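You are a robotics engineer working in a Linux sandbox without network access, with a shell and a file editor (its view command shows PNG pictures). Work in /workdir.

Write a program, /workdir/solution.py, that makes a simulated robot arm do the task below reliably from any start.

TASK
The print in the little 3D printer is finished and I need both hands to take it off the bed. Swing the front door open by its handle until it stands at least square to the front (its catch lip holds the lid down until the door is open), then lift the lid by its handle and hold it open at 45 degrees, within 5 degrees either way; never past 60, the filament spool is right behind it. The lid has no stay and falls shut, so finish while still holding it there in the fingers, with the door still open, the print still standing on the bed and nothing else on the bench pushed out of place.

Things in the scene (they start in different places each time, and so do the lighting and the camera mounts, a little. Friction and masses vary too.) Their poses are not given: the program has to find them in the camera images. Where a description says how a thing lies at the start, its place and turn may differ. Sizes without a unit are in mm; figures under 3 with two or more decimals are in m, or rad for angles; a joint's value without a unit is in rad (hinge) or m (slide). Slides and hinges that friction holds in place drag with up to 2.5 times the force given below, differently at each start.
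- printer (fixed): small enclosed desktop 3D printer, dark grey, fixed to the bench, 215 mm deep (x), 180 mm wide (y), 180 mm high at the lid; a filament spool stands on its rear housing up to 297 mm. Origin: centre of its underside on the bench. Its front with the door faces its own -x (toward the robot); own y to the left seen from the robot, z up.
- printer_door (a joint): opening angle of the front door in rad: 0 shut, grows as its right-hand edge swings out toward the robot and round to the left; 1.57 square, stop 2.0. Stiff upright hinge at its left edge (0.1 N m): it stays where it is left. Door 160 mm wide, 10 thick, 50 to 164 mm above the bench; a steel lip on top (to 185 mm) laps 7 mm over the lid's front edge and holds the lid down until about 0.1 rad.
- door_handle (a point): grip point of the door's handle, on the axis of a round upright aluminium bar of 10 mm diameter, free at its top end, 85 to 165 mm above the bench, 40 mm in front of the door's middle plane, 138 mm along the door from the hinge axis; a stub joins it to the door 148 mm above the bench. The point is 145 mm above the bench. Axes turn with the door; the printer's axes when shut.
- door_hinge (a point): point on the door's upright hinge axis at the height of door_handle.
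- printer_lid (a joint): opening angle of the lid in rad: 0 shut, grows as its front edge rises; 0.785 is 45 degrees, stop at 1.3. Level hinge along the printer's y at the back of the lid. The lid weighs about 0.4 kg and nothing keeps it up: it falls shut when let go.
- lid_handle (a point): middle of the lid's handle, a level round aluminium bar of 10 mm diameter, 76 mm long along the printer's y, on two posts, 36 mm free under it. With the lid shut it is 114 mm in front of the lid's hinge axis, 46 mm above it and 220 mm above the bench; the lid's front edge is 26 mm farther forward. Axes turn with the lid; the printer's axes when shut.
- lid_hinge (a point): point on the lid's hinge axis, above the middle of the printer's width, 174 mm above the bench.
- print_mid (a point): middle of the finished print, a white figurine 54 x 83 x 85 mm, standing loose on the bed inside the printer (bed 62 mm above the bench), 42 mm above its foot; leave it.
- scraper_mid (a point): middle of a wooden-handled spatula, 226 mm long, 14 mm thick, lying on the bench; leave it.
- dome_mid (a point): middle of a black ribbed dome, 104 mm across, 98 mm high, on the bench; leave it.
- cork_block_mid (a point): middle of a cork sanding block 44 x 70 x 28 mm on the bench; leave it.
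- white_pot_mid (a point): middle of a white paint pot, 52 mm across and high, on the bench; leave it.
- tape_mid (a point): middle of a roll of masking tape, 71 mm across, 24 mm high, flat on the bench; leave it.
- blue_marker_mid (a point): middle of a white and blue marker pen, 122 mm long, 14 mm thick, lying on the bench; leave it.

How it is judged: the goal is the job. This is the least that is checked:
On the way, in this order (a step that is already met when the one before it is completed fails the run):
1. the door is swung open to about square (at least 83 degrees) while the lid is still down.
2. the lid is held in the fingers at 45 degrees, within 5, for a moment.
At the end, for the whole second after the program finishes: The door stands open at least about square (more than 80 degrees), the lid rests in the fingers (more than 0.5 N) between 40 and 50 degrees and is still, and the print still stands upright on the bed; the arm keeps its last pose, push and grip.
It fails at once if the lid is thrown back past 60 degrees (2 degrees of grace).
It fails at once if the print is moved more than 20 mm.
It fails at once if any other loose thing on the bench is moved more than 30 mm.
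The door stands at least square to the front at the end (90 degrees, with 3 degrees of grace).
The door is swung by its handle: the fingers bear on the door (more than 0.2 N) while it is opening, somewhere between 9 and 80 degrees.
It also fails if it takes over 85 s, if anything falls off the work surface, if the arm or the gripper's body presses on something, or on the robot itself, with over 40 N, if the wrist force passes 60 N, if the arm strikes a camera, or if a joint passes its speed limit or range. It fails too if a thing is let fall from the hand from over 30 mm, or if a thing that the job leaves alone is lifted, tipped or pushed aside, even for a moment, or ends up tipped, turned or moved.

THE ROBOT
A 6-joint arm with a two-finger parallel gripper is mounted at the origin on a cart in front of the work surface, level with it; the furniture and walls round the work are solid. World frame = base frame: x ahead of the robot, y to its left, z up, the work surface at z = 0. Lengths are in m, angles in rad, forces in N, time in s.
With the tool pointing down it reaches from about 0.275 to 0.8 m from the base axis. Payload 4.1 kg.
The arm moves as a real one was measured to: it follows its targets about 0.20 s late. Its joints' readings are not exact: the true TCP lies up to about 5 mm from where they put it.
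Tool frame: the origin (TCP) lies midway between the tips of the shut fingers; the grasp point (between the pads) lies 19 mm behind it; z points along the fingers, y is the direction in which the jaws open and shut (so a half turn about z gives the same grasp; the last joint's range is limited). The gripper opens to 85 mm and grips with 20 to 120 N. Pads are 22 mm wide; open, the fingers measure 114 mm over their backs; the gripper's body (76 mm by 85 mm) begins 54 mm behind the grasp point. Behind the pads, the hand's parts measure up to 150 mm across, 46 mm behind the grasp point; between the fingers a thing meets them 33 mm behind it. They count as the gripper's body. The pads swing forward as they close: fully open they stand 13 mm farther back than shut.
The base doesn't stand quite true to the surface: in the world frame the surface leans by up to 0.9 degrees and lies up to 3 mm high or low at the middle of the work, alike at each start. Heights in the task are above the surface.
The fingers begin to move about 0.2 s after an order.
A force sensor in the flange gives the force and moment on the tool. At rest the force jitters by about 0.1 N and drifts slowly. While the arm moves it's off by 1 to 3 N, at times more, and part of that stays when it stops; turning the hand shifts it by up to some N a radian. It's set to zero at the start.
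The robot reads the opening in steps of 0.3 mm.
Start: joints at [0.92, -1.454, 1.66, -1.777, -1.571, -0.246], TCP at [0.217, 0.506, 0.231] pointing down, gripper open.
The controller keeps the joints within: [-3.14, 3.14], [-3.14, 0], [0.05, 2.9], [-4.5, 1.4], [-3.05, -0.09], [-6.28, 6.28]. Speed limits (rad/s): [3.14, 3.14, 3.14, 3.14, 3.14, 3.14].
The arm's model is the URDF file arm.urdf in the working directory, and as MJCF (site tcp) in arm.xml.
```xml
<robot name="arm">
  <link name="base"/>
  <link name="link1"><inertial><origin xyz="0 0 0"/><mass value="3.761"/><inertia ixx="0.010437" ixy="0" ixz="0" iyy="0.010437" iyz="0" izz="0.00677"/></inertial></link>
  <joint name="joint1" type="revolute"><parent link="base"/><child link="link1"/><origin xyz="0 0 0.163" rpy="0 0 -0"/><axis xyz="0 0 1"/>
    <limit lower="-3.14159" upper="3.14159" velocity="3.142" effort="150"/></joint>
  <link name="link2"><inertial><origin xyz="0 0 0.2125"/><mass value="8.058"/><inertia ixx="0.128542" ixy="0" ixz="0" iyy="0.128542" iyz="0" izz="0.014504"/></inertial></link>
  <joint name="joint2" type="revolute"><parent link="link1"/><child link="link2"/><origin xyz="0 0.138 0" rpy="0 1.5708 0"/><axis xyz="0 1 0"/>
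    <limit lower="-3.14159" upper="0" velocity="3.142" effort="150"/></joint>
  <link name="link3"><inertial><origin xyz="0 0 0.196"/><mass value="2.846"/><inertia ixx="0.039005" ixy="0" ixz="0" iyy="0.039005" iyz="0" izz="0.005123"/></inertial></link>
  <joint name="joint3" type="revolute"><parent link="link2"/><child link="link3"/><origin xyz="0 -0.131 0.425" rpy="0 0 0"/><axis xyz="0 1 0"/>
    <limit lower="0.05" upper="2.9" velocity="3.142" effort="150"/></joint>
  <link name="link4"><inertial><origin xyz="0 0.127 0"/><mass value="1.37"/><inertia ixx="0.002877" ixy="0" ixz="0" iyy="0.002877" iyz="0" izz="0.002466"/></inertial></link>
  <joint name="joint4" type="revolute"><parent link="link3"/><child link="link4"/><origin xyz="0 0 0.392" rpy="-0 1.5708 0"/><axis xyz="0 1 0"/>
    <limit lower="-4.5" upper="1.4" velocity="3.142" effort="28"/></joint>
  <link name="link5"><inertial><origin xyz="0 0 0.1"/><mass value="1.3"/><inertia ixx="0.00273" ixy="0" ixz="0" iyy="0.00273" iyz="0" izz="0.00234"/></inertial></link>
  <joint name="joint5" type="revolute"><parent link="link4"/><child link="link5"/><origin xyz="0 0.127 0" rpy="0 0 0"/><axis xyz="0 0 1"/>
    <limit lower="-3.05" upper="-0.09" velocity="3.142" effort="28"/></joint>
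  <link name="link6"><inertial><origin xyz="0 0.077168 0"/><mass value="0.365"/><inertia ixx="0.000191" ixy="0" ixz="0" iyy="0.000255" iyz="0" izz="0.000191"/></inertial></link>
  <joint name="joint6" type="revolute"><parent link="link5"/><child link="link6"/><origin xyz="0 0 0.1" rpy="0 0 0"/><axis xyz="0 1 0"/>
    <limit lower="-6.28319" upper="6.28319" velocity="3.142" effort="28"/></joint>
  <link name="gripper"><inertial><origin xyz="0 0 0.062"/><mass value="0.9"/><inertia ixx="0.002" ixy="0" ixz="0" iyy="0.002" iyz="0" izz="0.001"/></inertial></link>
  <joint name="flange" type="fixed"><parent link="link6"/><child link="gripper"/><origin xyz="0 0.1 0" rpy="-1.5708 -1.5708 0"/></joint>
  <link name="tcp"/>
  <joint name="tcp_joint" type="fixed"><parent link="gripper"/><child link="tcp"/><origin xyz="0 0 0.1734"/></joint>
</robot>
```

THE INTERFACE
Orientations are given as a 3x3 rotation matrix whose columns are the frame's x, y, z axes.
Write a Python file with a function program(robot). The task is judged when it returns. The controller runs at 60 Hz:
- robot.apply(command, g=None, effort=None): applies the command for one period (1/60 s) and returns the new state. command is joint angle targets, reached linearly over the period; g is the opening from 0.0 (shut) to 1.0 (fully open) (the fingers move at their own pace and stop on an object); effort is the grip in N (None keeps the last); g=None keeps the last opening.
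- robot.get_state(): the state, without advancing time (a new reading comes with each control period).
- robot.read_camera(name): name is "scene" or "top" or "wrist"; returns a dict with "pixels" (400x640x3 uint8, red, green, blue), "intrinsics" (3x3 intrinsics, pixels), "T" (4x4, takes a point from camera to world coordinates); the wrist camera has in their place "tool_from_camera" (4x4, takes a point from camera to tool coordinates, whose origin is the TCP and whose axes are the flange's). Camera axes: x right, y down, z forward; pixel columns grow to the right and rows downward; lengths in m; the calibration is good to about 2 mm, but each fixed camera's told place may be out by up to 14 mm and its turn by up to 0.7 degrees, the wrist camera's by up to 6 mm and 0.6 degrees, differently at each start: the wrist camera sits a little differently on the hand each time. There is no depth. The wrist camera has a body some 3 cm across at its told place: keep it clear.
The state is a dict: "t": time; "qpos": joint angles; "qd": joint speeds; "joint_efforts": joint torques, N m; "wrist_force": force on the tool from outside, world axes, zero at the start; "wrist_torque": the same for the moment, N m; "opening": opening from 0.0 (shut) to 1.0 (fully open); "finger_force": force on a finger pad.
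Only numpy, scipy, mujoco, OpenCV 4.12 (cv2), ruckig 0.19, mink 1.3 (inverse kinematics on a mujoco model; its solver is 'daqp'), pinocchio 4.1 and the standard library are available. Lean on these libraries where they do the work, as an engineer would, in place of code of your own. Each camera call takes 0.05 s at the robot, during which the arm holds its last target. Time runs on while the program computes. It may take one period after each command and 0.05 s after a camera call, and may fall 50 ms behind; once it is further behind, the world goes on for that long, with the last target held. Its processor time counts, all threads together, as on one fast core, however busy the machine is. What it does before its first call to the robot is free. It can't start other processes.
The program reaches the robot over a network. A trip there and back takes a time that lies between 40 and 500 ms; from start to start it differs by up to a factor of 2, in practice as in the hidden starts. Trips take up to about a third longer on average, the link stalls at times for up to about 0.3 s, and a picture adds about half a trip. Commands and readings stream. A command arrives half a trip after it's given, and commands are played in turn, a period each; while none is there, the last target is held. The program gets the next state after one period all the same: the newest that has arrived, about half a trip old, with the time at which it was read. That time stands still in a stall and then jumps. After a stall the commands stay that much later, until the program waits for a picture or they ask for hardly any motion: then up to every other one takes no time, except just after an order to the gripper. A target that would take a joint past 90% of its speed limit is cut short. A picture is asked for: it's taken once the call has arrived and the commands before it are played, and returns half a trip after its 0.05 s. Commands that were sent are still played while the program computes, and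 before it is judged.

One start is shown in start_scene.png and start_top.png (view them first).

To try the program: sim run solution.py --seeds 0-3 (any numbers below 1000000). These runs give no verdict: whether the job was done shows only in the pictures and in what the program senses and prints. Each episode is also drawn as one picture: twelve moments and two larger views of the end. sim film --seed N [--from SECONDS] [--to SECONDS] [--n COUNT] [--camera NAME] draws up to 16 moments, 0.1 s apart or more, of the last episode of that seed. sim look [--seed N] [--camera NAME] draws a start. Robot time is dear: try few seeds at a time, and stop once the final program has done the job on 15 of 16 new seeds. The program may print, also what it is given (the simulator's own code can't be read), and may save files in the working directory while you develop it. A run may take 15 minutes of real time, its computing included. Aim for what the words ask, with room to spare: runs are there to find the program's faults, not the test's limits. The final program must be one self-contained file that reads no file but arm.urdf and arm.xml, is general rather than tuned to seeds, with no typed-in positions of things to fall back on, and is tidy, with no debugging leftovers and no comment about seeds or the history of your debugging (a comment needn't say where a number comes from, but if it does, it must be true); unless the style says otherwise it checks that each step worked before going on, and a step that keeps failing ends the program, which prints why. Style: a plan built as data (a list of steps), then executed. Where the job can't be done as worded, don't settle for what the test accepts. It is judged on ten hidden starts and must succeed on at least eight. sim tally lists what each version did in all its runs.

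View /workdir/start_scene.png

View /workdir/start_top.png

```bash
cd /workdir; ls -la; cat arm.xml; sim --help; nproc; python -V
```

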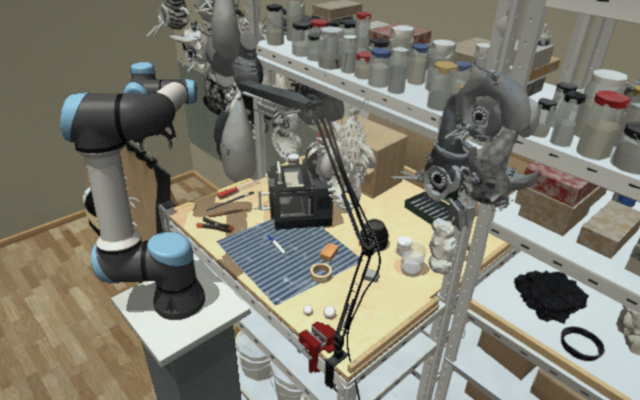

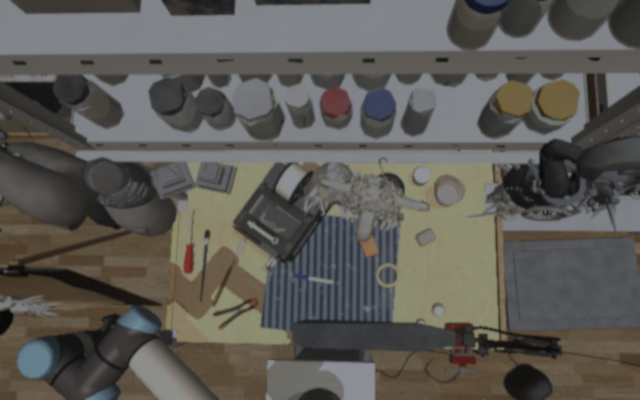

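```text
total 728
drwxr-xr-x  3 agent agent   4096 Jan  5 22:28 .
drwxr-xr-x 23 root  root    4096 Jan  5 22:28 ..
-rw-r--r--  1 agent agent   2853 Jan  1  1970 arm.urdf
-rw-r--r--  1 agent agent   1908 Jan  1  1970 arm.xml
drwxr-xr-x  2 agent agent   4096 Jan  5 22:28 pics
-rw-r--r--  1 agent agent 434890 Jan  1  1970 start_scene.png
-rw-r--r--  1 agent agent 286516 Jan  1  1970 start_top.png
<mujoco model="arm">
  <compiler angle="radian" eulerseq="XYZ"/>
  <worldbody>
    <body name="link1" pos="0 0 0.163" euler="0 0 -0">
      <joint name="joint1" axis="0 0 1" range="-3.14159 3.14159" armature="2.92"/>
      <inertial pos="0 0 0" mass="3.761" fullinertia="0.010437 0.010437 0.00677 0 0 0"/>
      <body name="link2" pos="0 0.138 0" euler="0 1.5708 0">
        <joint name="joint2" axis="0 1 0" range="-3.14159 0" armature="2.92"/>
        <inertial pos="0 0 0.2125" mass="8.058" fullinertia="0.128542 0.128542 0.014504 0 0 0"/>
        <body name="link3" pos="0 -0.131 0.425" euler="0 0 0">
          <joint name="joint3" axis="0 1 0" range="0.05 2.9" armature="2.59"/>
          <inertial pos="0 0 0.196" mass="2.846" fullinertia="0.039005 0.039005 0.005123 0 0 0"/>
          <body name="link4" pos="0 0 0.392" euler="-0 1.5708 0">
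            <joint name="joint4" axis="0 1 0" range="-4.5 1.4" armature="0.302"/>
            <inertial pos="0 0.127 0" mass="1.37" fullinertia="0.002877 0.002877 0.002466 0 0 0"/>
            <body name="link5" pos="0 0.127 0" euler="0 0 0">
              <joint name="joint5" axis="0 0 1" range="-3.05 -0.09" armature="0.297"/>
              <inertial pos="0 0 0.1" mass="1.3" fullinertia="0.00273 0.00273 0.00234 0 0 0"/>
              <body name="link6" pos="0 0 0.1" euler="0 0 0">
                <joint name="joint6" axis="0 1 0" range="-6.28319 6.28319" armature="0.292"/>
                <inertial pos="0 0.077168 0" mass="0.365" fullinertia="0.000191 0.000255 0.000191 0 0 0"/>
                <body name="gripper" pos="0 0.1 0" euler="-1.5708 -1.5708 0">
                  <inertial pos="0 0 0.062" mass="0.9" diaginertia="0.002 0.002 0.001"/>
                  <site name="tcp" pos="0 0 0.1734"/>
                </body>
              </body>
            </body>
          </body>
        </body>
      </body>
    </body>
  </worldbody>
</mujoco>usage: sim [-h] {run,look,film,tally} ...

positional arguments:
  {run,look,film,tally}

options:
  -h, --help            show this help message and exit
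4
Python 3.13.15
```

```bash
cd /workdir; for c in run look film tally; do sim $c --help; done; sim look --seed 1; sim look --seed 2 --camera top; ls pics
```

```text
usage: sim run [-h] [--seeds SEEDS] [--film] program

positional arguments:
  program

options:
  -h, --help     show this help message and exit
  --seeds SEEDS
  --film
usage: sim look [-h] [--seed SEED] [--camera CAMERA]

options:
  -h, --help       show this help message and exit
  --seed SEED
  --camera CAMERA
usage: sim film [-h] [--seed SEED] [--from START] [--to STOP] [--n N]
                [--camera CAMERA]

options:
  -h, --help       show this help message and exit
  --seed SEED
  --from START
  --to STOP
  --n N
  --camera CAMERA
usage: sim tally [-h] [program]

positional arguments:
  program

options:
  -h, --help  show this help message and exit
picture: /workdir/pics/look_1.png
picture: /workdir/pics/look_2.png
look_1.png
look_2.png
```

View /workdir/pics/look_1.png

View /workdir/pics/look_2.png

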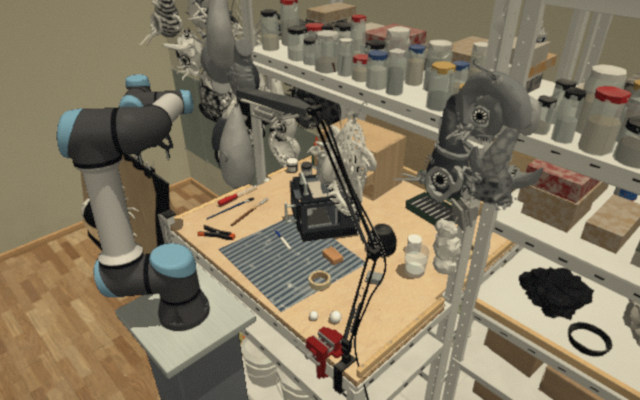

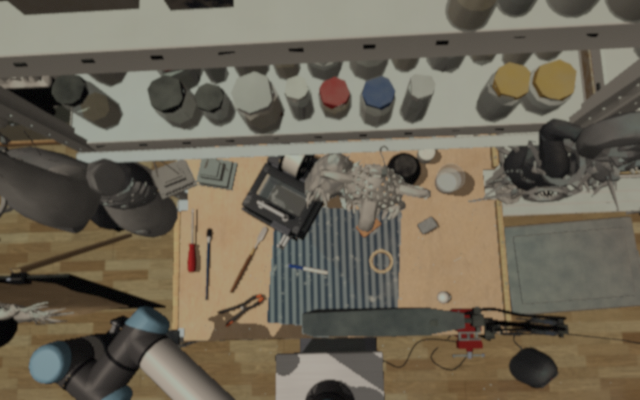

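```bash
cd /workdir; mkdir -p dev data; cat > dev/probe0.py <<'E'
import numpy as np, pickle, time
def program(robot):
    np.set_printoptions(precision=4, suppress=True)
    s=robot.get_state(); print(s)
    d={}
    for n in ("scene","top","wrist"):
        c=robot.read_camera(n); d[n]=c
        print(n,{k:v for k,v in c.items() if k!='pixels'}, robot.get_state()['t'])
    d['state']=s
    pickle.dump(d,open('/workdir/data/p0_%d.pkl'%(int(d['top']['pixels'].sum())%100000),'wb'))
E
sim run dev/probe0.py --seeds 0-2; ls data pics
```

```text
seed 0: ran (2.32 s)
  peaks (forces smoothed over 0.04 s; joint_speed as a share of its limit): {'wrist_N': 0.02, 'joint_speed': 0.0}
  printed:
    {'t': 0.0, 'qpos': array([ 0.9199, -1.4535,  1.66  , -1.7773, -1.5708, -0.2461]), 'qd': array([ 0.0006, -0.0005, -0.0017,  0.0003, -0.0013, -0.    ]), 'joint_efforts': array([ -0.0062, -28.2977, -22.6391,  -2.5108,  -0.0101,   0.0023]), 'wrist_force': array([0., 0., 0.]), 'wrist_torque': array([-0.0001, -0.0008,  0.0005]), 'finger_force': 0.0, 'opening': 1.001334894613583}
    scene {'intrinsics': array([[492.0764,   0.    , 324.9155],
           [  0.    , 492.0764, 199.9421],
           [  0.    ,   0.    ,   1.    ]]), 'T': array([[ 0.7094, -0.4058,  0.5762, -0.4472],
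           [-0.7037, -0.362 ,  0.6114, -1.1   ],
           [-0.0395, -0.8392, -0.5424,  1.0961],
           [ 0.    ,  0.    ,  0.    ,  1.    ]])} 0.2583
    top {'intrinsics': array([[477.4732,   0.    , 327.4914],
           [  0.    , 477.4732, 208.7973],
           [  0.    ,   0.    ,   1.    ]]), 'T': array([[-0.0032, -0.9878,  0.156 ,  0.38  ],
           [-0.9985,  0.0117,  0.0538, -0.0756],
           [-0.055 , -0.1556, -0.9863,  1.4473],
           [ 0.    ,  0.    ,  0.    ,  1.    ]])} 0.5833
    wrist {'intrinsics': array([[322.6852,   0.    , 320.8086],
           [  0.    , 322.6852, 194.6117],
           [  0.    ,   0.    ,   1.    ]]), 'tool_from_camera': array([[-0.0007, -0.9483, -0.3174,  0.0812],
           [ 1.    , -0.0008,  0.0005,  0.0052],
           [-0.0007, -0.3174,  0.9483, -0.1423],
           [ 0.    ,  0.    ,  0.    ,  1.    ]])} 0.9167
seed 1: ran (2.26 s)
  peaks (forces smoothed over 0.04 s; joint_speed as a share of its limit): {'wrist_N': 0.02, 'joint_speed': 0.0}
  printed:
    {'t': 0.0, 'qpos': array([ 0.9199, -1.4535,  1.66  , -1.7773, -1.5708, -0.2461]), 'qd': array([-0.0001,  0.0001, -0.0015,  0.0007,  0.0007,  0.0009]), 'joint_efforts': array([ -0.005 , -28.3052, -22.6363,  -2.5099,  -0.0038,   0.0054]), 'wrist_force': array([0., 0., 0.]), 'wrist_torque': array([0.0095, 0.0063, 0.0036]), 'finger_force': 0.0, 'opening': 1.001334894613583}
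    scene {'intrinsics': array([[492.0764,   0.    , 324.9155],
           [  0.    , 492.0764, 199.9421],
           [  0.    ,   0.    ,   1.    ]]), 'T': array([[ 0.7202, -0.3793,  0.5809, -0.4276],
           [-0.6937, -0.3814,  0.611 , -1.0792],
           [-0.0102, -0.843 , -0.5378,  1.0913],
           [ 0.    ,  0.    ,  0.    ,  1.    ]])} 0.2333
    top {'intrinsics': array([[477.4732,   0.    , 327.4914],
           [  0.    , 477.4732, 208.7973],
           [  0.    ,   0.    ,   1.    ]]), 'T': array([[-0.019 , -0.9911,  0.132 ,  0.3699],
           [-0.9982,  0.0264,  0.0546, -0.0832],
           [-0.0576, -0.1307, -0.9898,  1.4364],
           [ 0.    ,  0.    ,  0.    ,  1.    ]])} 0.55
    wrist {'intrinsics': array([[322.6852,   0.    , 320.8086],
           [  0.    , 322.6852, 194.6117],
           [  0.    ,   0.    ,   1.    ]]), 'tool_from_camera': array([[-0.0007, -0.9483, -0.3174,  0.0812],
           [ 1.    , -0.0008,  0.0005,  0.0052],
           [-0.0007, -0.3174,  0.9483, -0.1423],
           [ 0.    ,  0.    ,  0.    ,  1.    ]])} 0.85
seed 2: ran (2.71 s)
  peaks (forces smoothed over 0.04 s; joint_speed as a share of its limit): {'wrist_N': 0.02, 'joint_speed': 0.0}
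  printed:
    {'t': 0.0, 'qpos': array([ 0.9199, -1.4535,  1.66  , -1.7773, -1.5708, -0.2461]), 'qd': array([-0.0002, -0.0006,  0.0001,  0.0011,  0.0002, -0.0008]), 'joint_efforts': array([ -0.0062, -28.3102, -22.6393,  -2.5109,  -0.0096,  -0.0041]), 'wrist_force': array([0., 0., 0.]), 'wrist_torque': array([-0.0001,  0.0014,  0.001 ]), 'finger_force': 0.0, 'opening': 1.001334894613583}
    scene {'intrinsics': array([[492.0764,   0.    , 324.9155],
           [  0.    , 492.0764, 199.9421],
           [  0.    ,   0.    ,   1.    ]]), 'T': array([[ 0.7228, -0.3783,  0.5783, -0.4544],
           [-0.691 , -0.3874,  0.6103, -1.0939],
           [-0.0068, -0.8407, -0.5415,  1.0968],
           [ 0.    ,  0.    ,  0.    ,  1.    ]])} 0.325
    top {'intrinsics': array([[477.4732,   0.    , 327.4914],
           [  0.    , 477.4732, 208.7973],
           [  0.    ,   0.    ,   1.    ]]), 'T': array([[-0.0302, -0.9874,  0.1554,  0.3631],
           [-0.9974,  0.0399,  0.0596, -0.0949],
           [-0.065 , -0.1532, -0.986 ,  1.4741],
           [ 0.    ,  0.    ,  0.    ,  1.    ]])} 0.8
    wrist {'intrinsics': array([[322.6852,   0.    , 320.8086],
           [  0.    , 322.6852, 194.6117],
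           [  0.    ,   0.    ,   1.    ]]), 'tool_from_camera': array([[-0.0007, -0.9483, -0.3174,  0.0812],
           [ 1.    , -0.0008,  0.0005,  0.0052],
           [-0.0007, -0.3174,  0.9483, -0.1423],
           [ 0.    ,  0.    ,  0.    ,  1.    ]])} 1.275
3 run
data:
p0_17935.pkl
p0_24166.pkl
p0_79364.pkl

pics:
look_1.png
look_2.png
```

```bash
cd /workdir; cat > dev/v.py <<'E'
import pickle,glob,cv2,numpy as np
rows=[]
for f in sorted(glob.glob('data/p0_*')):
    d=pickle.load(open(f,'rb'))
    a=cv2.resize(d['top']['pixels'][140:290,200:360],None,fx=3.2,fy=3.2,interpolation=cv2.INTER_CUBIC)
    b=cv2.resize(d['scene']['pixels'][120:270,230:390],None,fx=3.2,fy=3.2,interpolation=cv2.INTER_CUBIC)
    c=cv2.resize(d['wrist']['pixels'],None,fx=1.2,fy=1.2)
    rows.append(np.hstack([a,b,c]))
cv2.imwrite('pics/v.png',np.vstack(rows)[...,::-1])
E
python dev/v.py; sim look --seed 1 --camera foo
```

View /workdir/pics/v.png

```text
refused: cameras: scene, top, wrist
```

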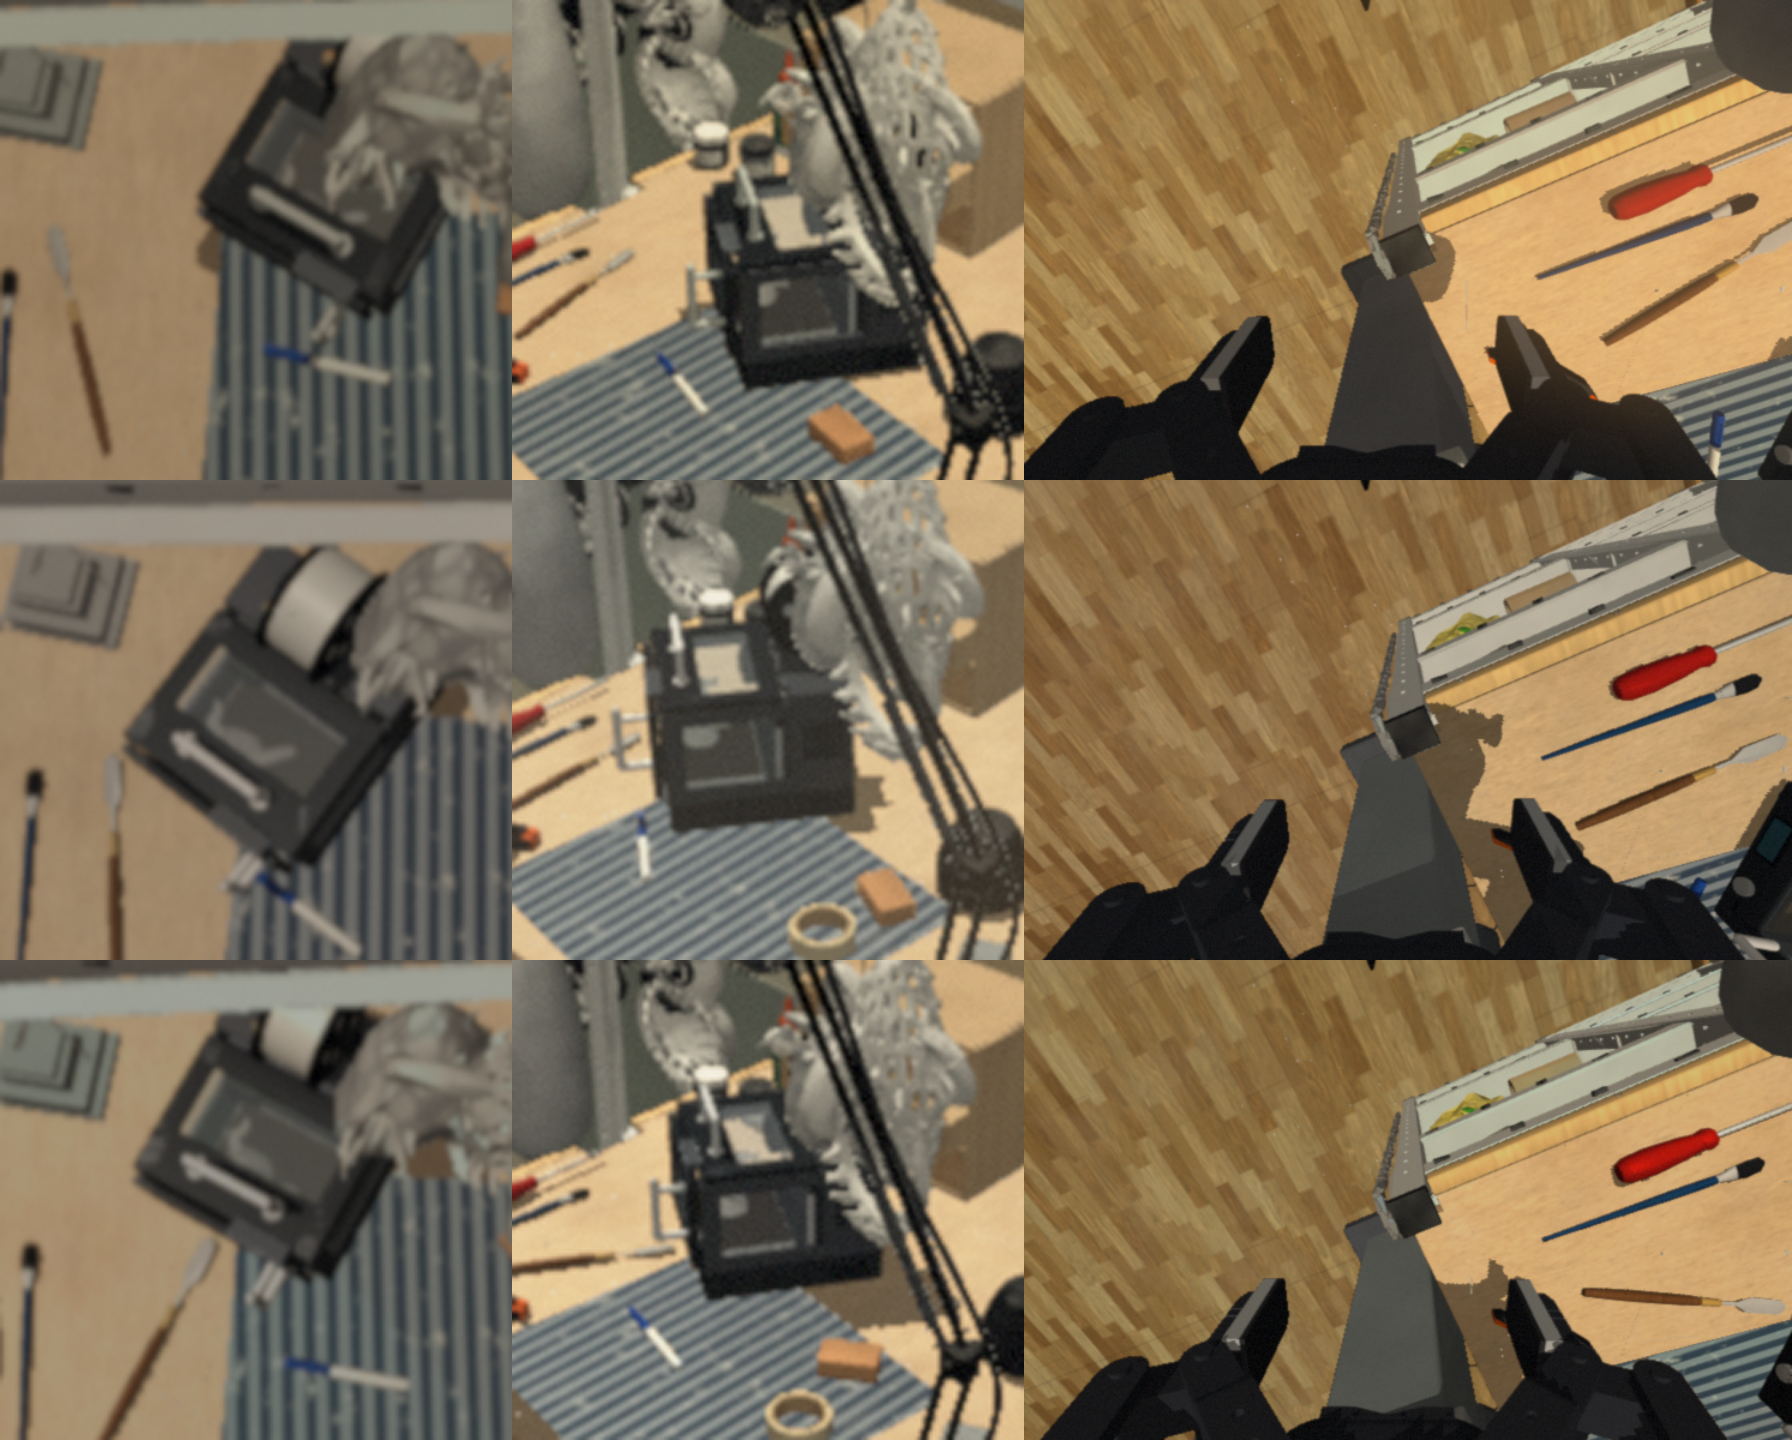

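```bash
cd /workdir; for s in $(seq 3 26); do sim look --seed $s --camera top >/dev/null; cp pics/look_$s.png data/top_$s.png; rm pics/look_$s.png; done
cat > dev/v.py <<'E'
import pickle,glob,cv2,numpy as np
ims=[cv2.resize(cv2.imread(f'data/top_{s}.png')[140:290,200:360],None,fx=2,fy=2,interpolation=cv2.INTER_CUBIC) for s in range(3,27)]
cv2.imwrite('pics/v.png',np.vstack([np.hstack(ims[i:i+6]) for i in range(0,24,6)]))
d=pickle.load(open('data/p0_24166.pkl','rb'))
for n in('scene','top'):
    cv2.imwrite(f'pics/{n}3.png',cv2.resize(d[n]['pixels'][...,::-1],None,fx=3,fy=3,interpolation=cv2.INTER_CUBIC))
E
python dev/v.py
```

View /workdir/pics/v.png

View /workdir/pics/scene3.png

View /workdir/pics/top3.png

```text
cp: cannot stat 'pics/look_3.png': No such file or directory
rm: cannot remove 'pics/look_3.png': No such file or directory
[ WARN:0@0.005] global loadsave.cpp:275 findDecoder imread_('data/top_3.png'): can't open/read file: check file path/integrity
Traceback (most recent call last):
  File "/workdir/dev/v.py", line 2, in <module>
    ims=[cv2.resize(cv2.imread(f'data/top_{s}.png')[140:290,200:360],None,fx=2,fy=2,interpolation=cv2.INTER_CUBIC) for s in range(3,27)]
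                    ~~~~~~~~~~~~~~~~~~~~~~~~~~~~~~~^^^^^^^^^^^^^^^^^
TypeError: 'NoneType' object is not subscriptable
```

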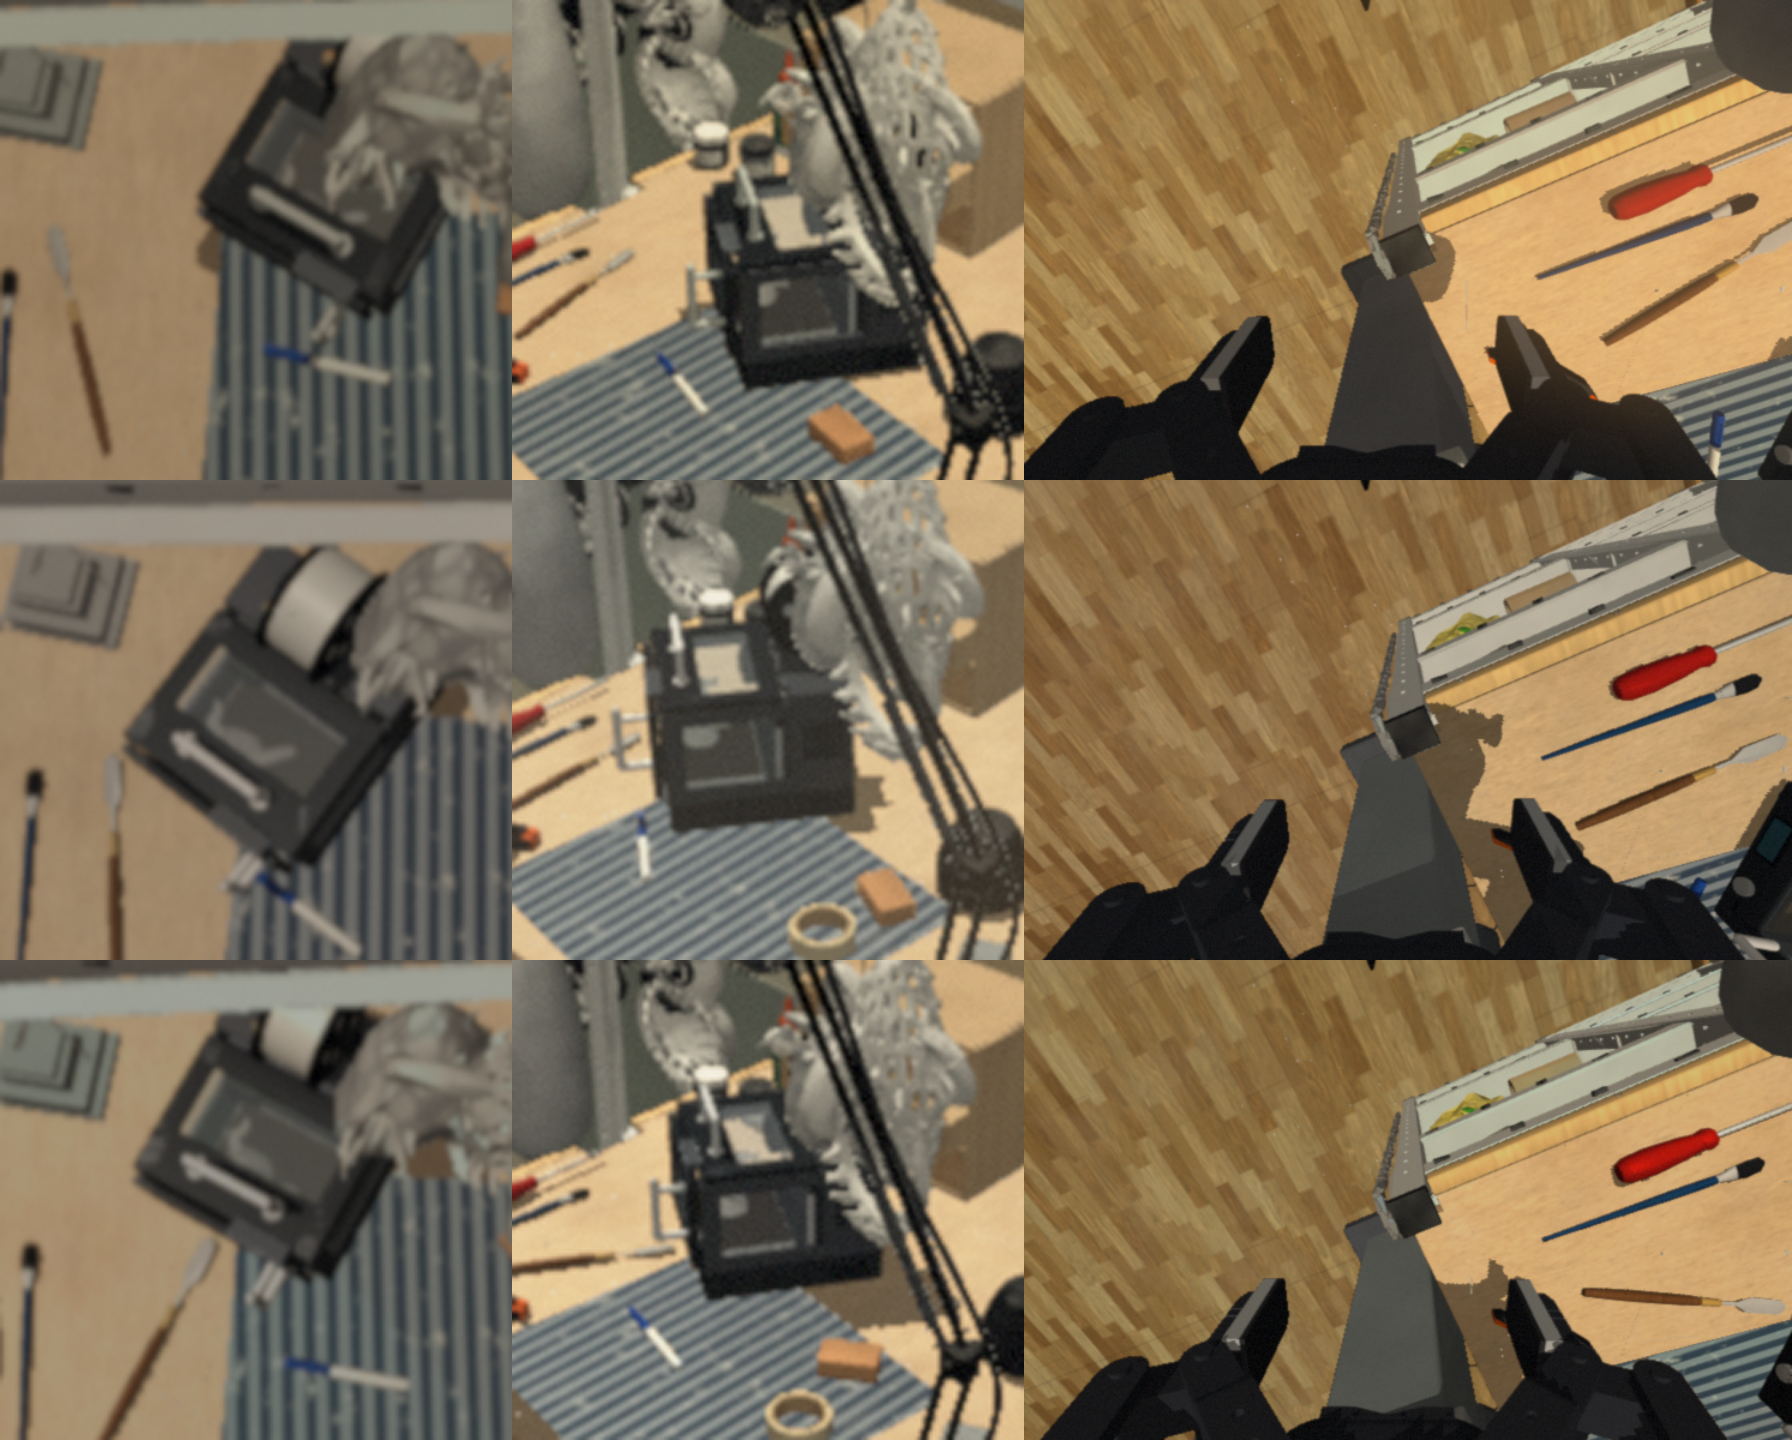

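```text
The path /workdir/pics/scene3.png does not exist. Please provide a valid path.
```

```text
The path /workdir/pics/top3.png does not exist. Please provide a valid path.
```

```bash
cd /workdir; ls pics data; sim look --seed 3 --camera top
```

```text
data:
p0_17935.pkl
p0_24166.pkl
p0_79364.pkl
top_10.png
top_11.png
top_12.png
top_13.png
top_14.png
top_15.png
top_16.png
top_17.png
top_18.png
top_19.png
top_20.png
top_21.png
top_22.png
top_23.png
top_24.png
top_25.png
top_26.png
top_4.png
top_5.png
top_6.png
top_7.png
top_8.png
top_9.png

pics:
look_1.png
look_2.png
look_27.png
v.png
picture: /workdir/pics/look_28.png
```

```bash
cd /workdir; for s in $(seq 3 25); do mv data/top_$((s+1)).png data/top_$s.png; done; mv pics/look_27.png data/top_26.png; python dev/v.py
```

View /workdir/pics/v.png

View /workdir/pics/scene3.png

View /workdir/pics/top3.png

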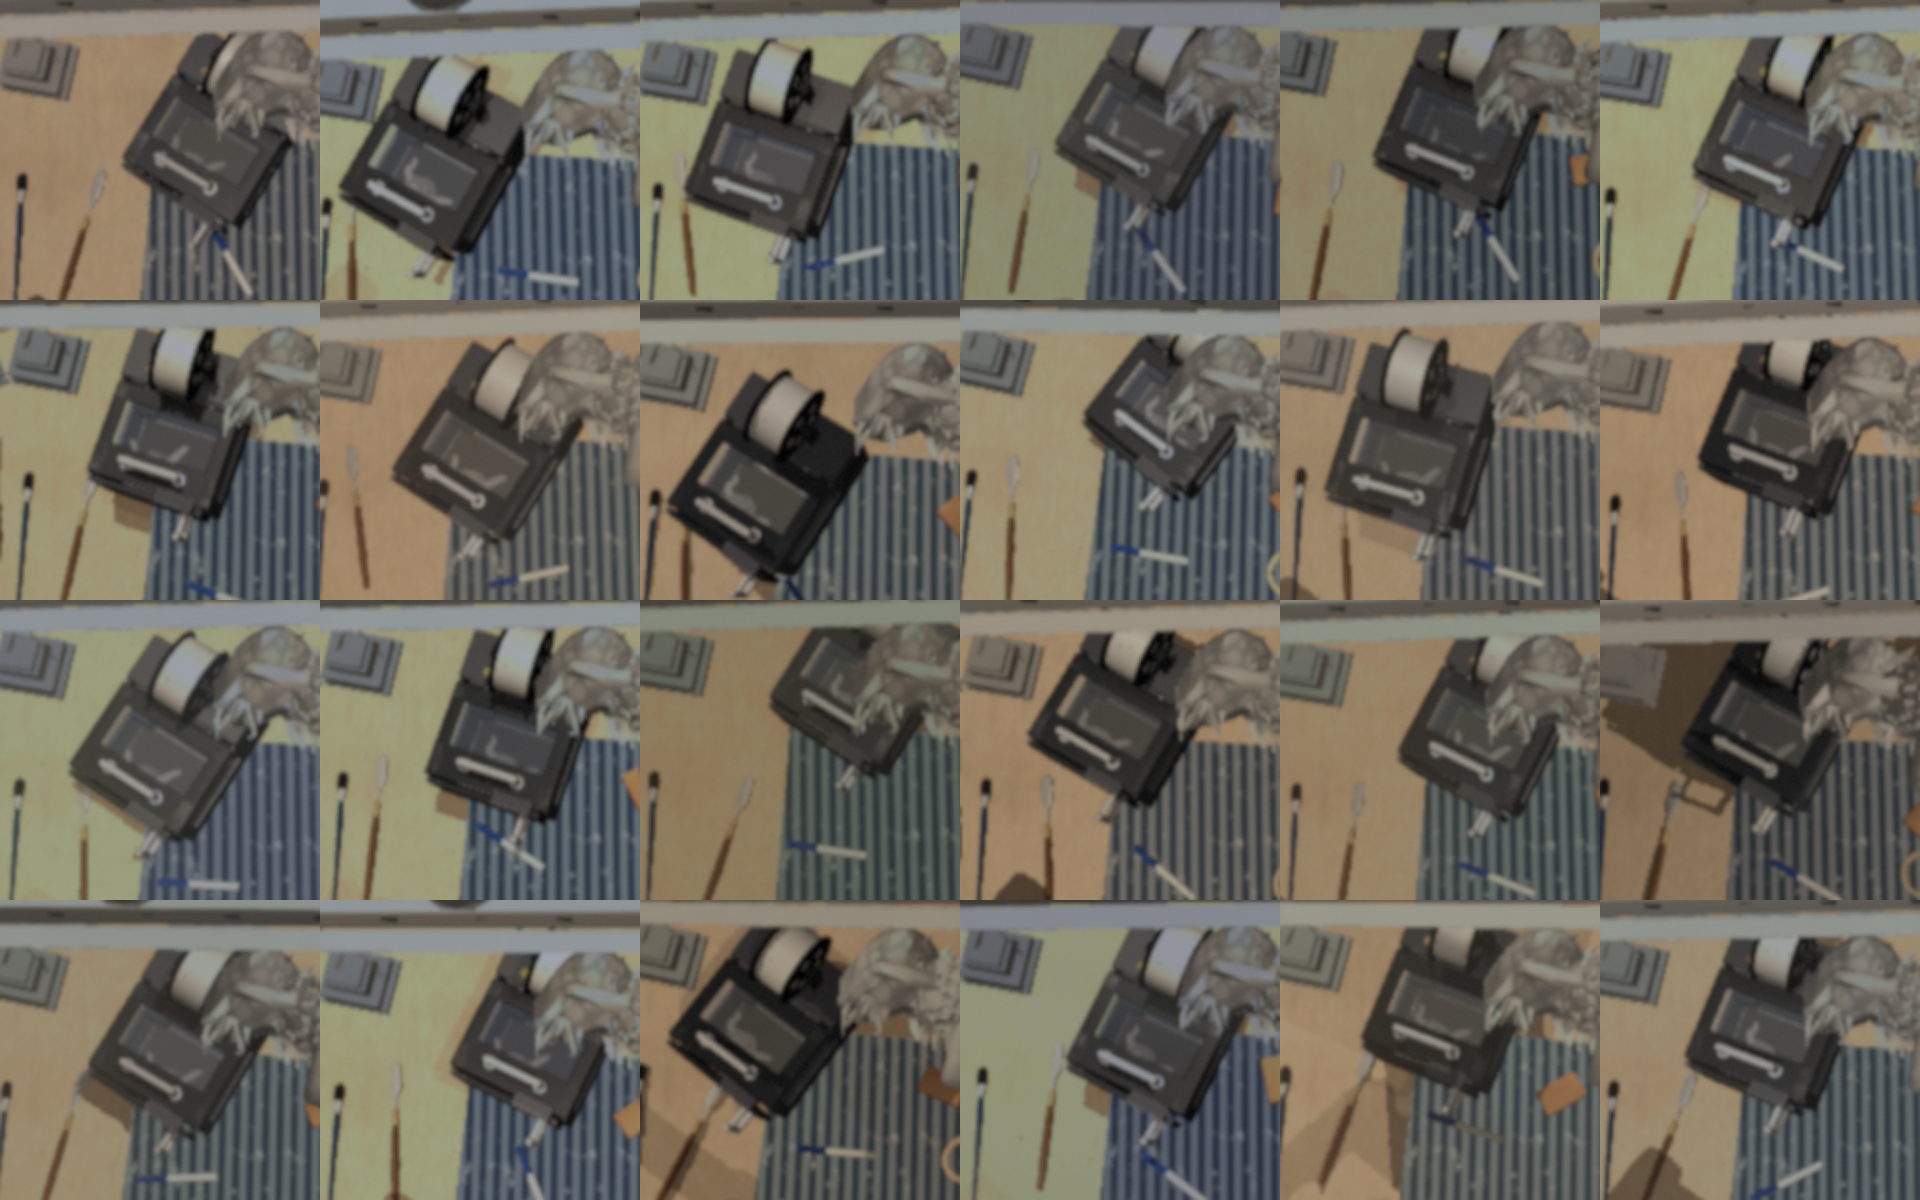

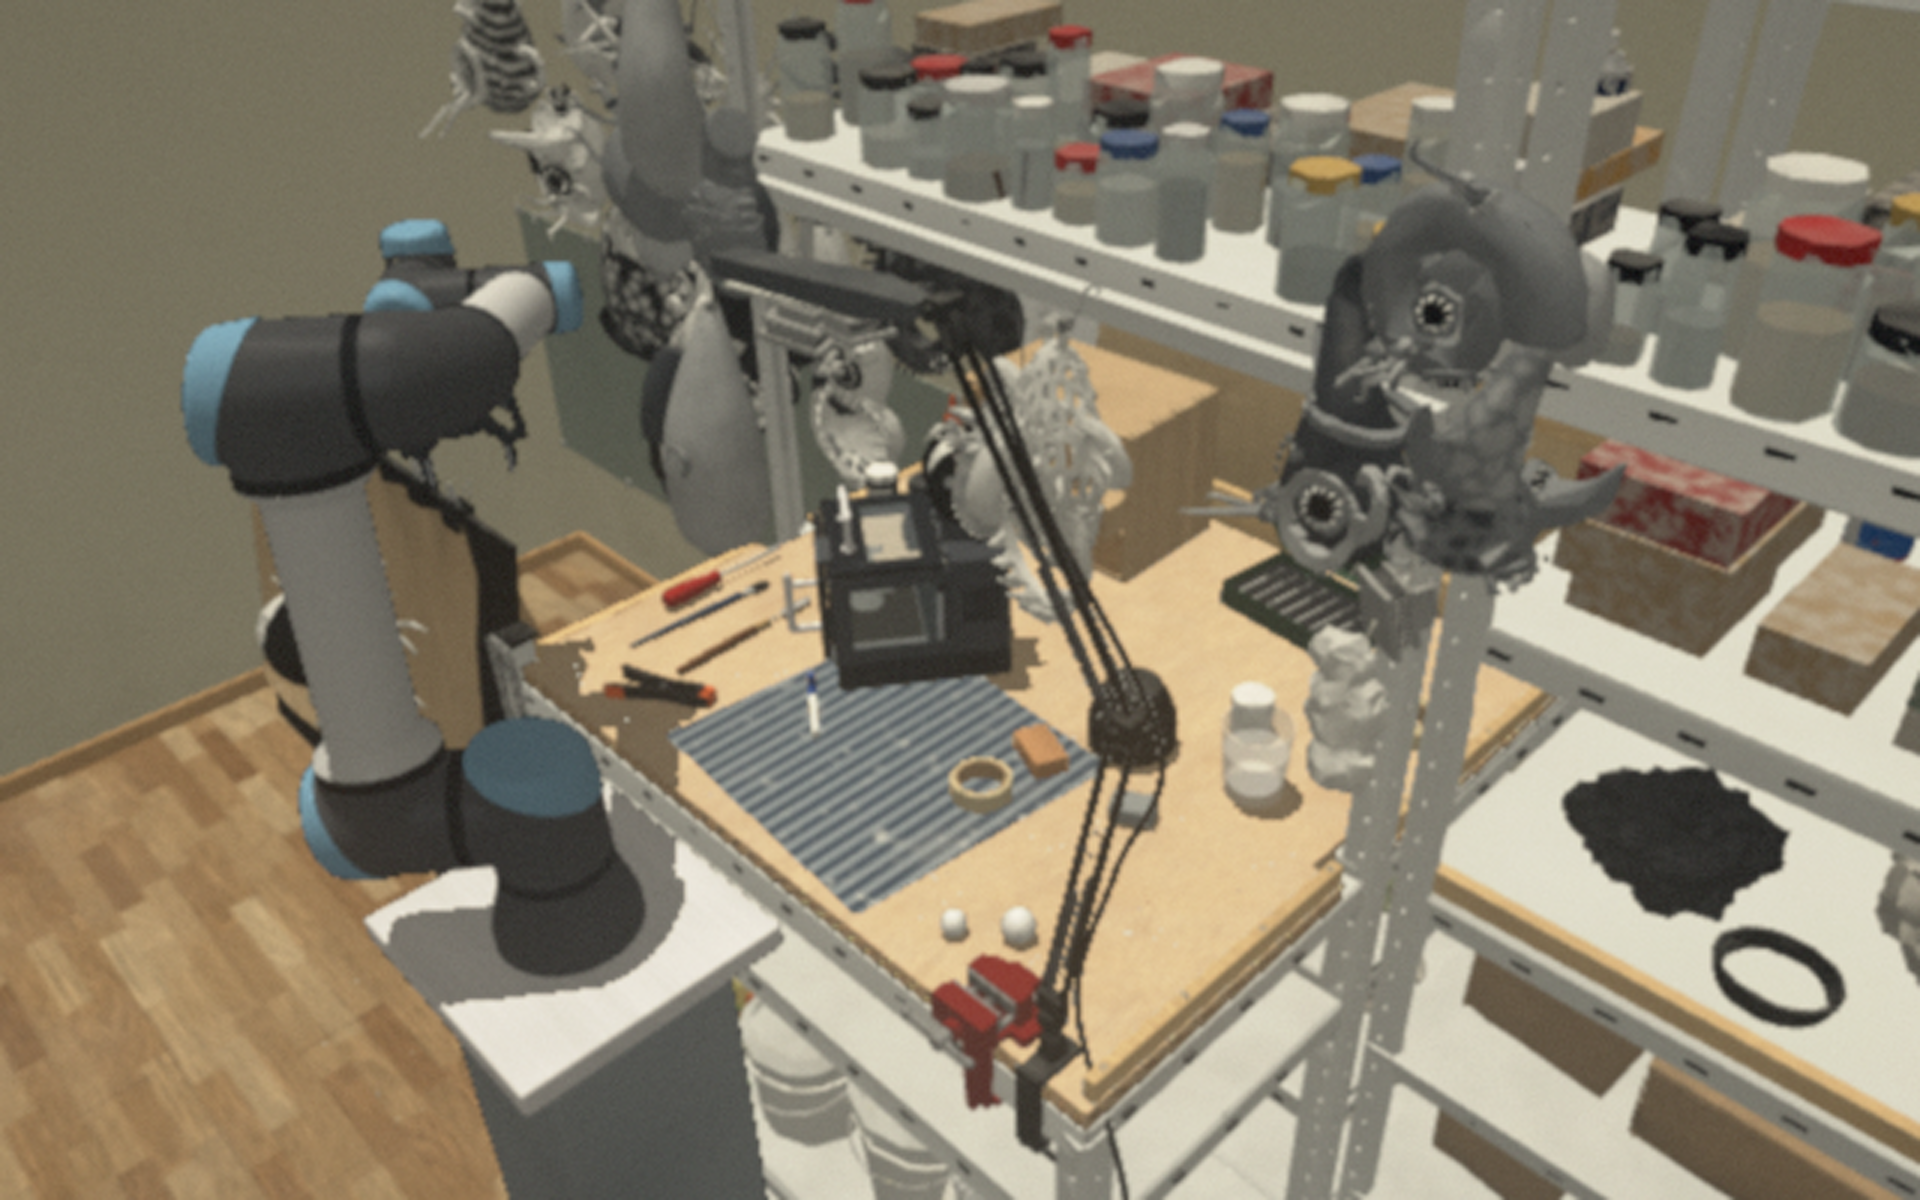

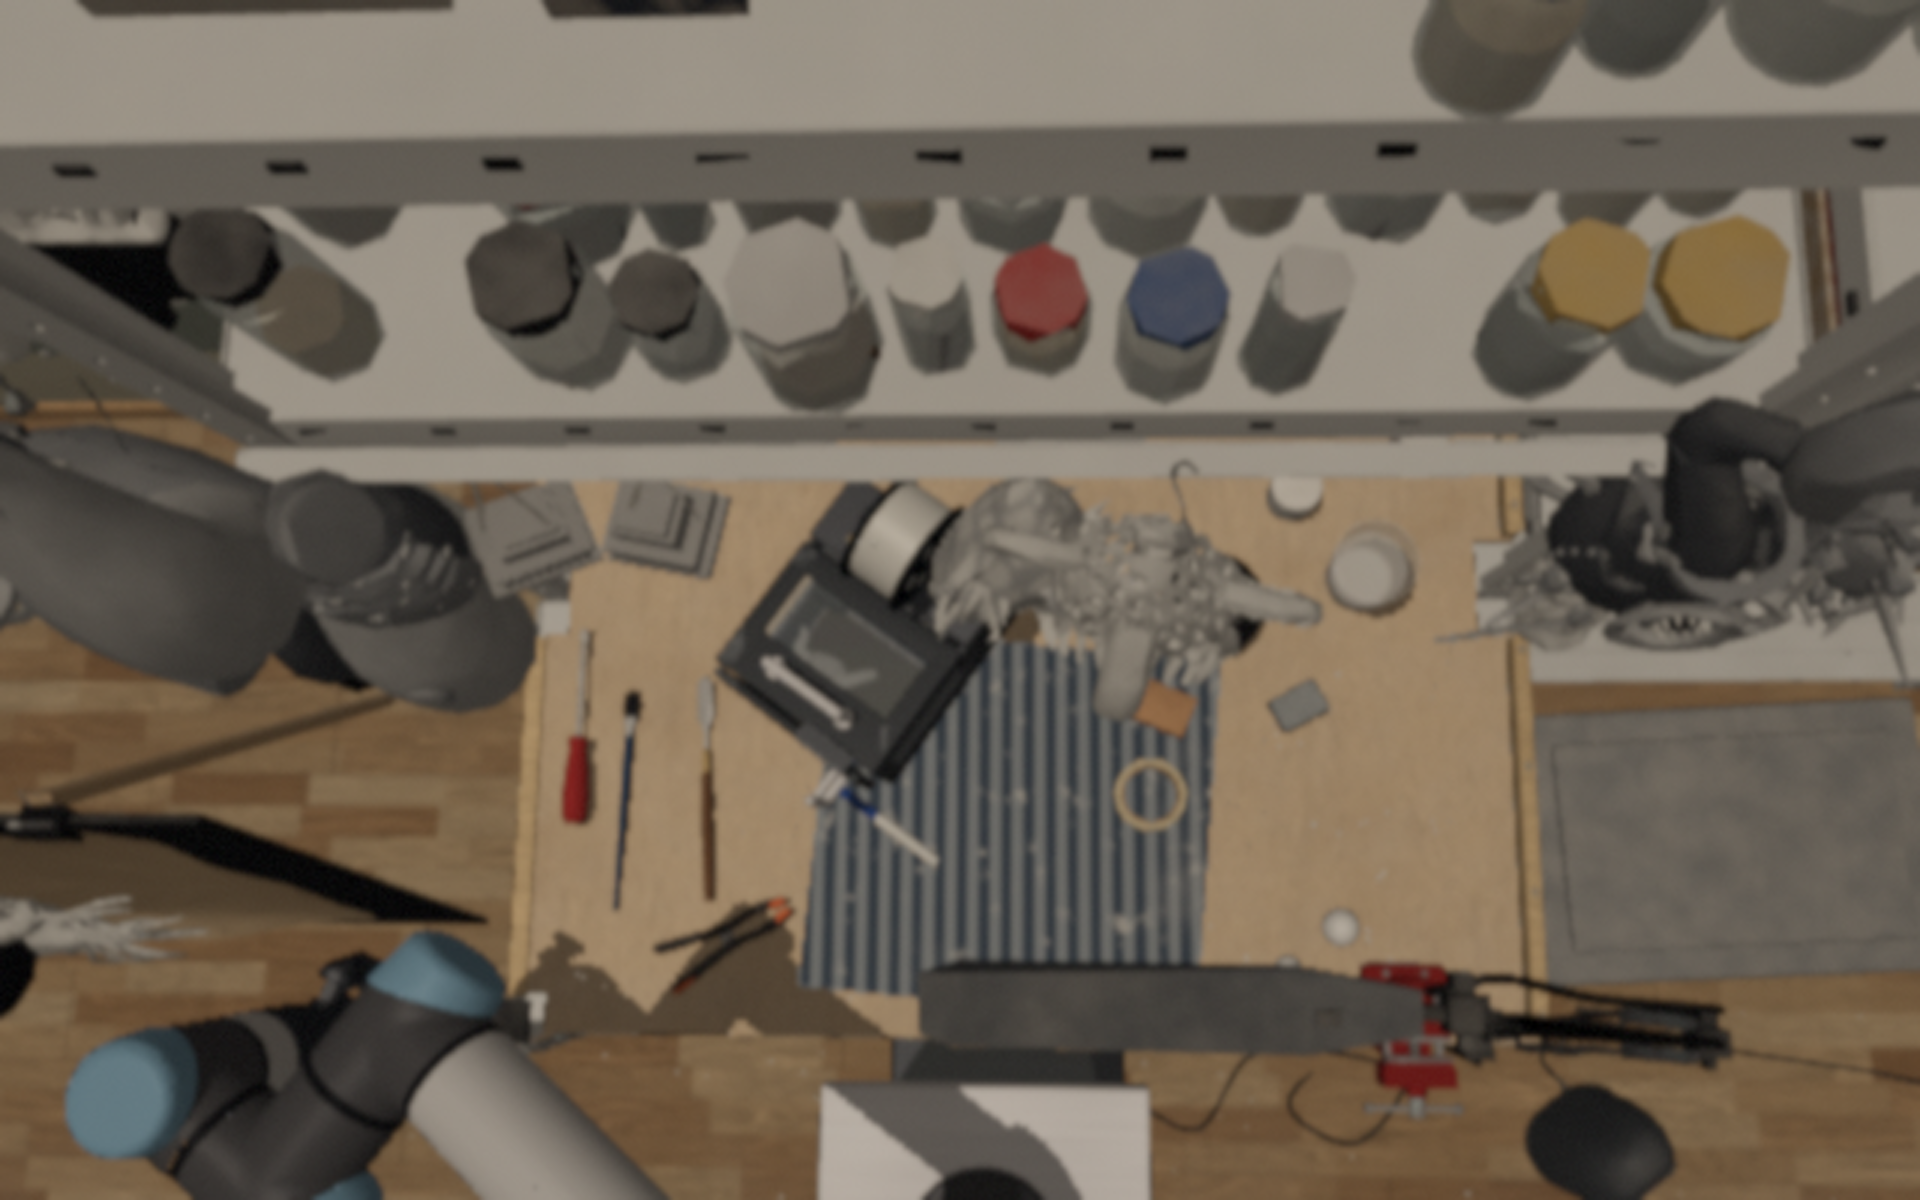

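```bash
cd /workdir; cat > dev/tri.py <<'E'
import pickle,numpy as np
np.set_printoptions(precision=3,suppress=True)
d=pickle.load(open('data/p0_24166.pkl','rb'))
def ray(n,u,v):
    c=d[n];r=c['T'][:3,:3]@np.linalg.solve(c['intrinsics'],[(u+.5)/3-.5,(v+.5)/3-.5,1]);return c['T'][:3,3],r/np.linalg.norm(r)
def tri(name,s,t):
    A=0;b=0;rs=[ray('scene',*s),ray('top',*t)]
    for o,r in rs:
        P=np.eye(3)-np.outer(r,r);A=A+P;b=b+P@o
    p=np.linalg.solve(A,b);print(name,p,[round(np.linalg.norm(np.cross(p-o,r)),3) for o,r in rs])
def pl(name,n,u,v,z):
    o,r=ray(n,u,v);print(name,o+r*(z-o[2])/r[2])
tri('lamp tip near',(705,255),(922,1040))
tri('lamp tip far',(765,250),(922,970))
tri('lamp root',(925,300),(1430,1020))
tri('hook',(1092,288),(1185,465))
tri('fig claws',(950,430),(945,610))
tri('fig claws2',(1000,575),(945,610))
tri('fig arm',(985,500),(1120,700))
tri('fig right',(1125,470),(1315,608))
tri('red jar',(1078,155),(1040,290))
tri('shelf corner',(757,180),(238,465))
tri('lid h L',(843,490),(768,662))
tri('lid h R',(847,525),(845,718))
tri('door h top',(788,578),(815,800))
tri('mask bottom',(720,545),(470,660))
tri('mask top',(705,275),(400,560))
tri('board tip',(515,548),(485,918))
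pl('bench corner','top',520,1030,0)
pl('lidL','top',768,662,.22);pl('lidR','top',845,718,.22)
E
python dev/tri.py
```

```text
lamp tip near [0.278 0.004 0.643] [np.float64(0.002), np.float64(0.002)]
lamp tip far [ 0.325 -0.003  0.637] [np.float64(0.011), np.float64(0.011)]
lamp root [ 0.295 -0.268  0.662] [np.float64(0.002), np.float64(0.002)]
hook [ 0.626 -0.156  0.547] [np.float64(0.001), np.float64(0.001)]
fig claws [0.569 0.012 0.354] [np.float64(0.003), np.float64(0.003)]
fig claws2 [0.621 0.018 0.132] [np.float64(0.021), np.float64(0.021)]
fig arm [ 0.496 -0.12   0.343] [np.float64(0.0), np.float64(0.0)]
fig right [ 0.556 -0.261  0.404] [np.float64(0.0), np.float64(0.0)]
red jar [ 0.706 -0.065  0.647] [np.float64(0.001), np.float64(0.001)]
shelf corner [0.655 0.468 0.533] [np.float64(0.018), np.float64(0.018)]
lid h L [0.544 0.179 0.228] [np.float64(0.001), np.float64(0.001)]
lid h R [0.494 0.112 0.226] [np.float64(0.002), np.float64(0.002)]
door h top [0.425 0.147 0.169] [np.float64(0.003), np.float64(0.003)]
mask bottom [ 0.583  0.544 -0.012] [np.float64(0.001), np.float64(0.001)]
mask top [0.576 0.425 0.437] [np.float64(0.024), np.float64(0.024)]
board tip [0.288 0.479 0.138] [np.float64(0.042), np.float64(0.042)]
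bench corner [0.208 0.468 0.   ]
lidL [0.546 0.18  0.22 ]
lidR [0.496 0.112 0.22 ]
```

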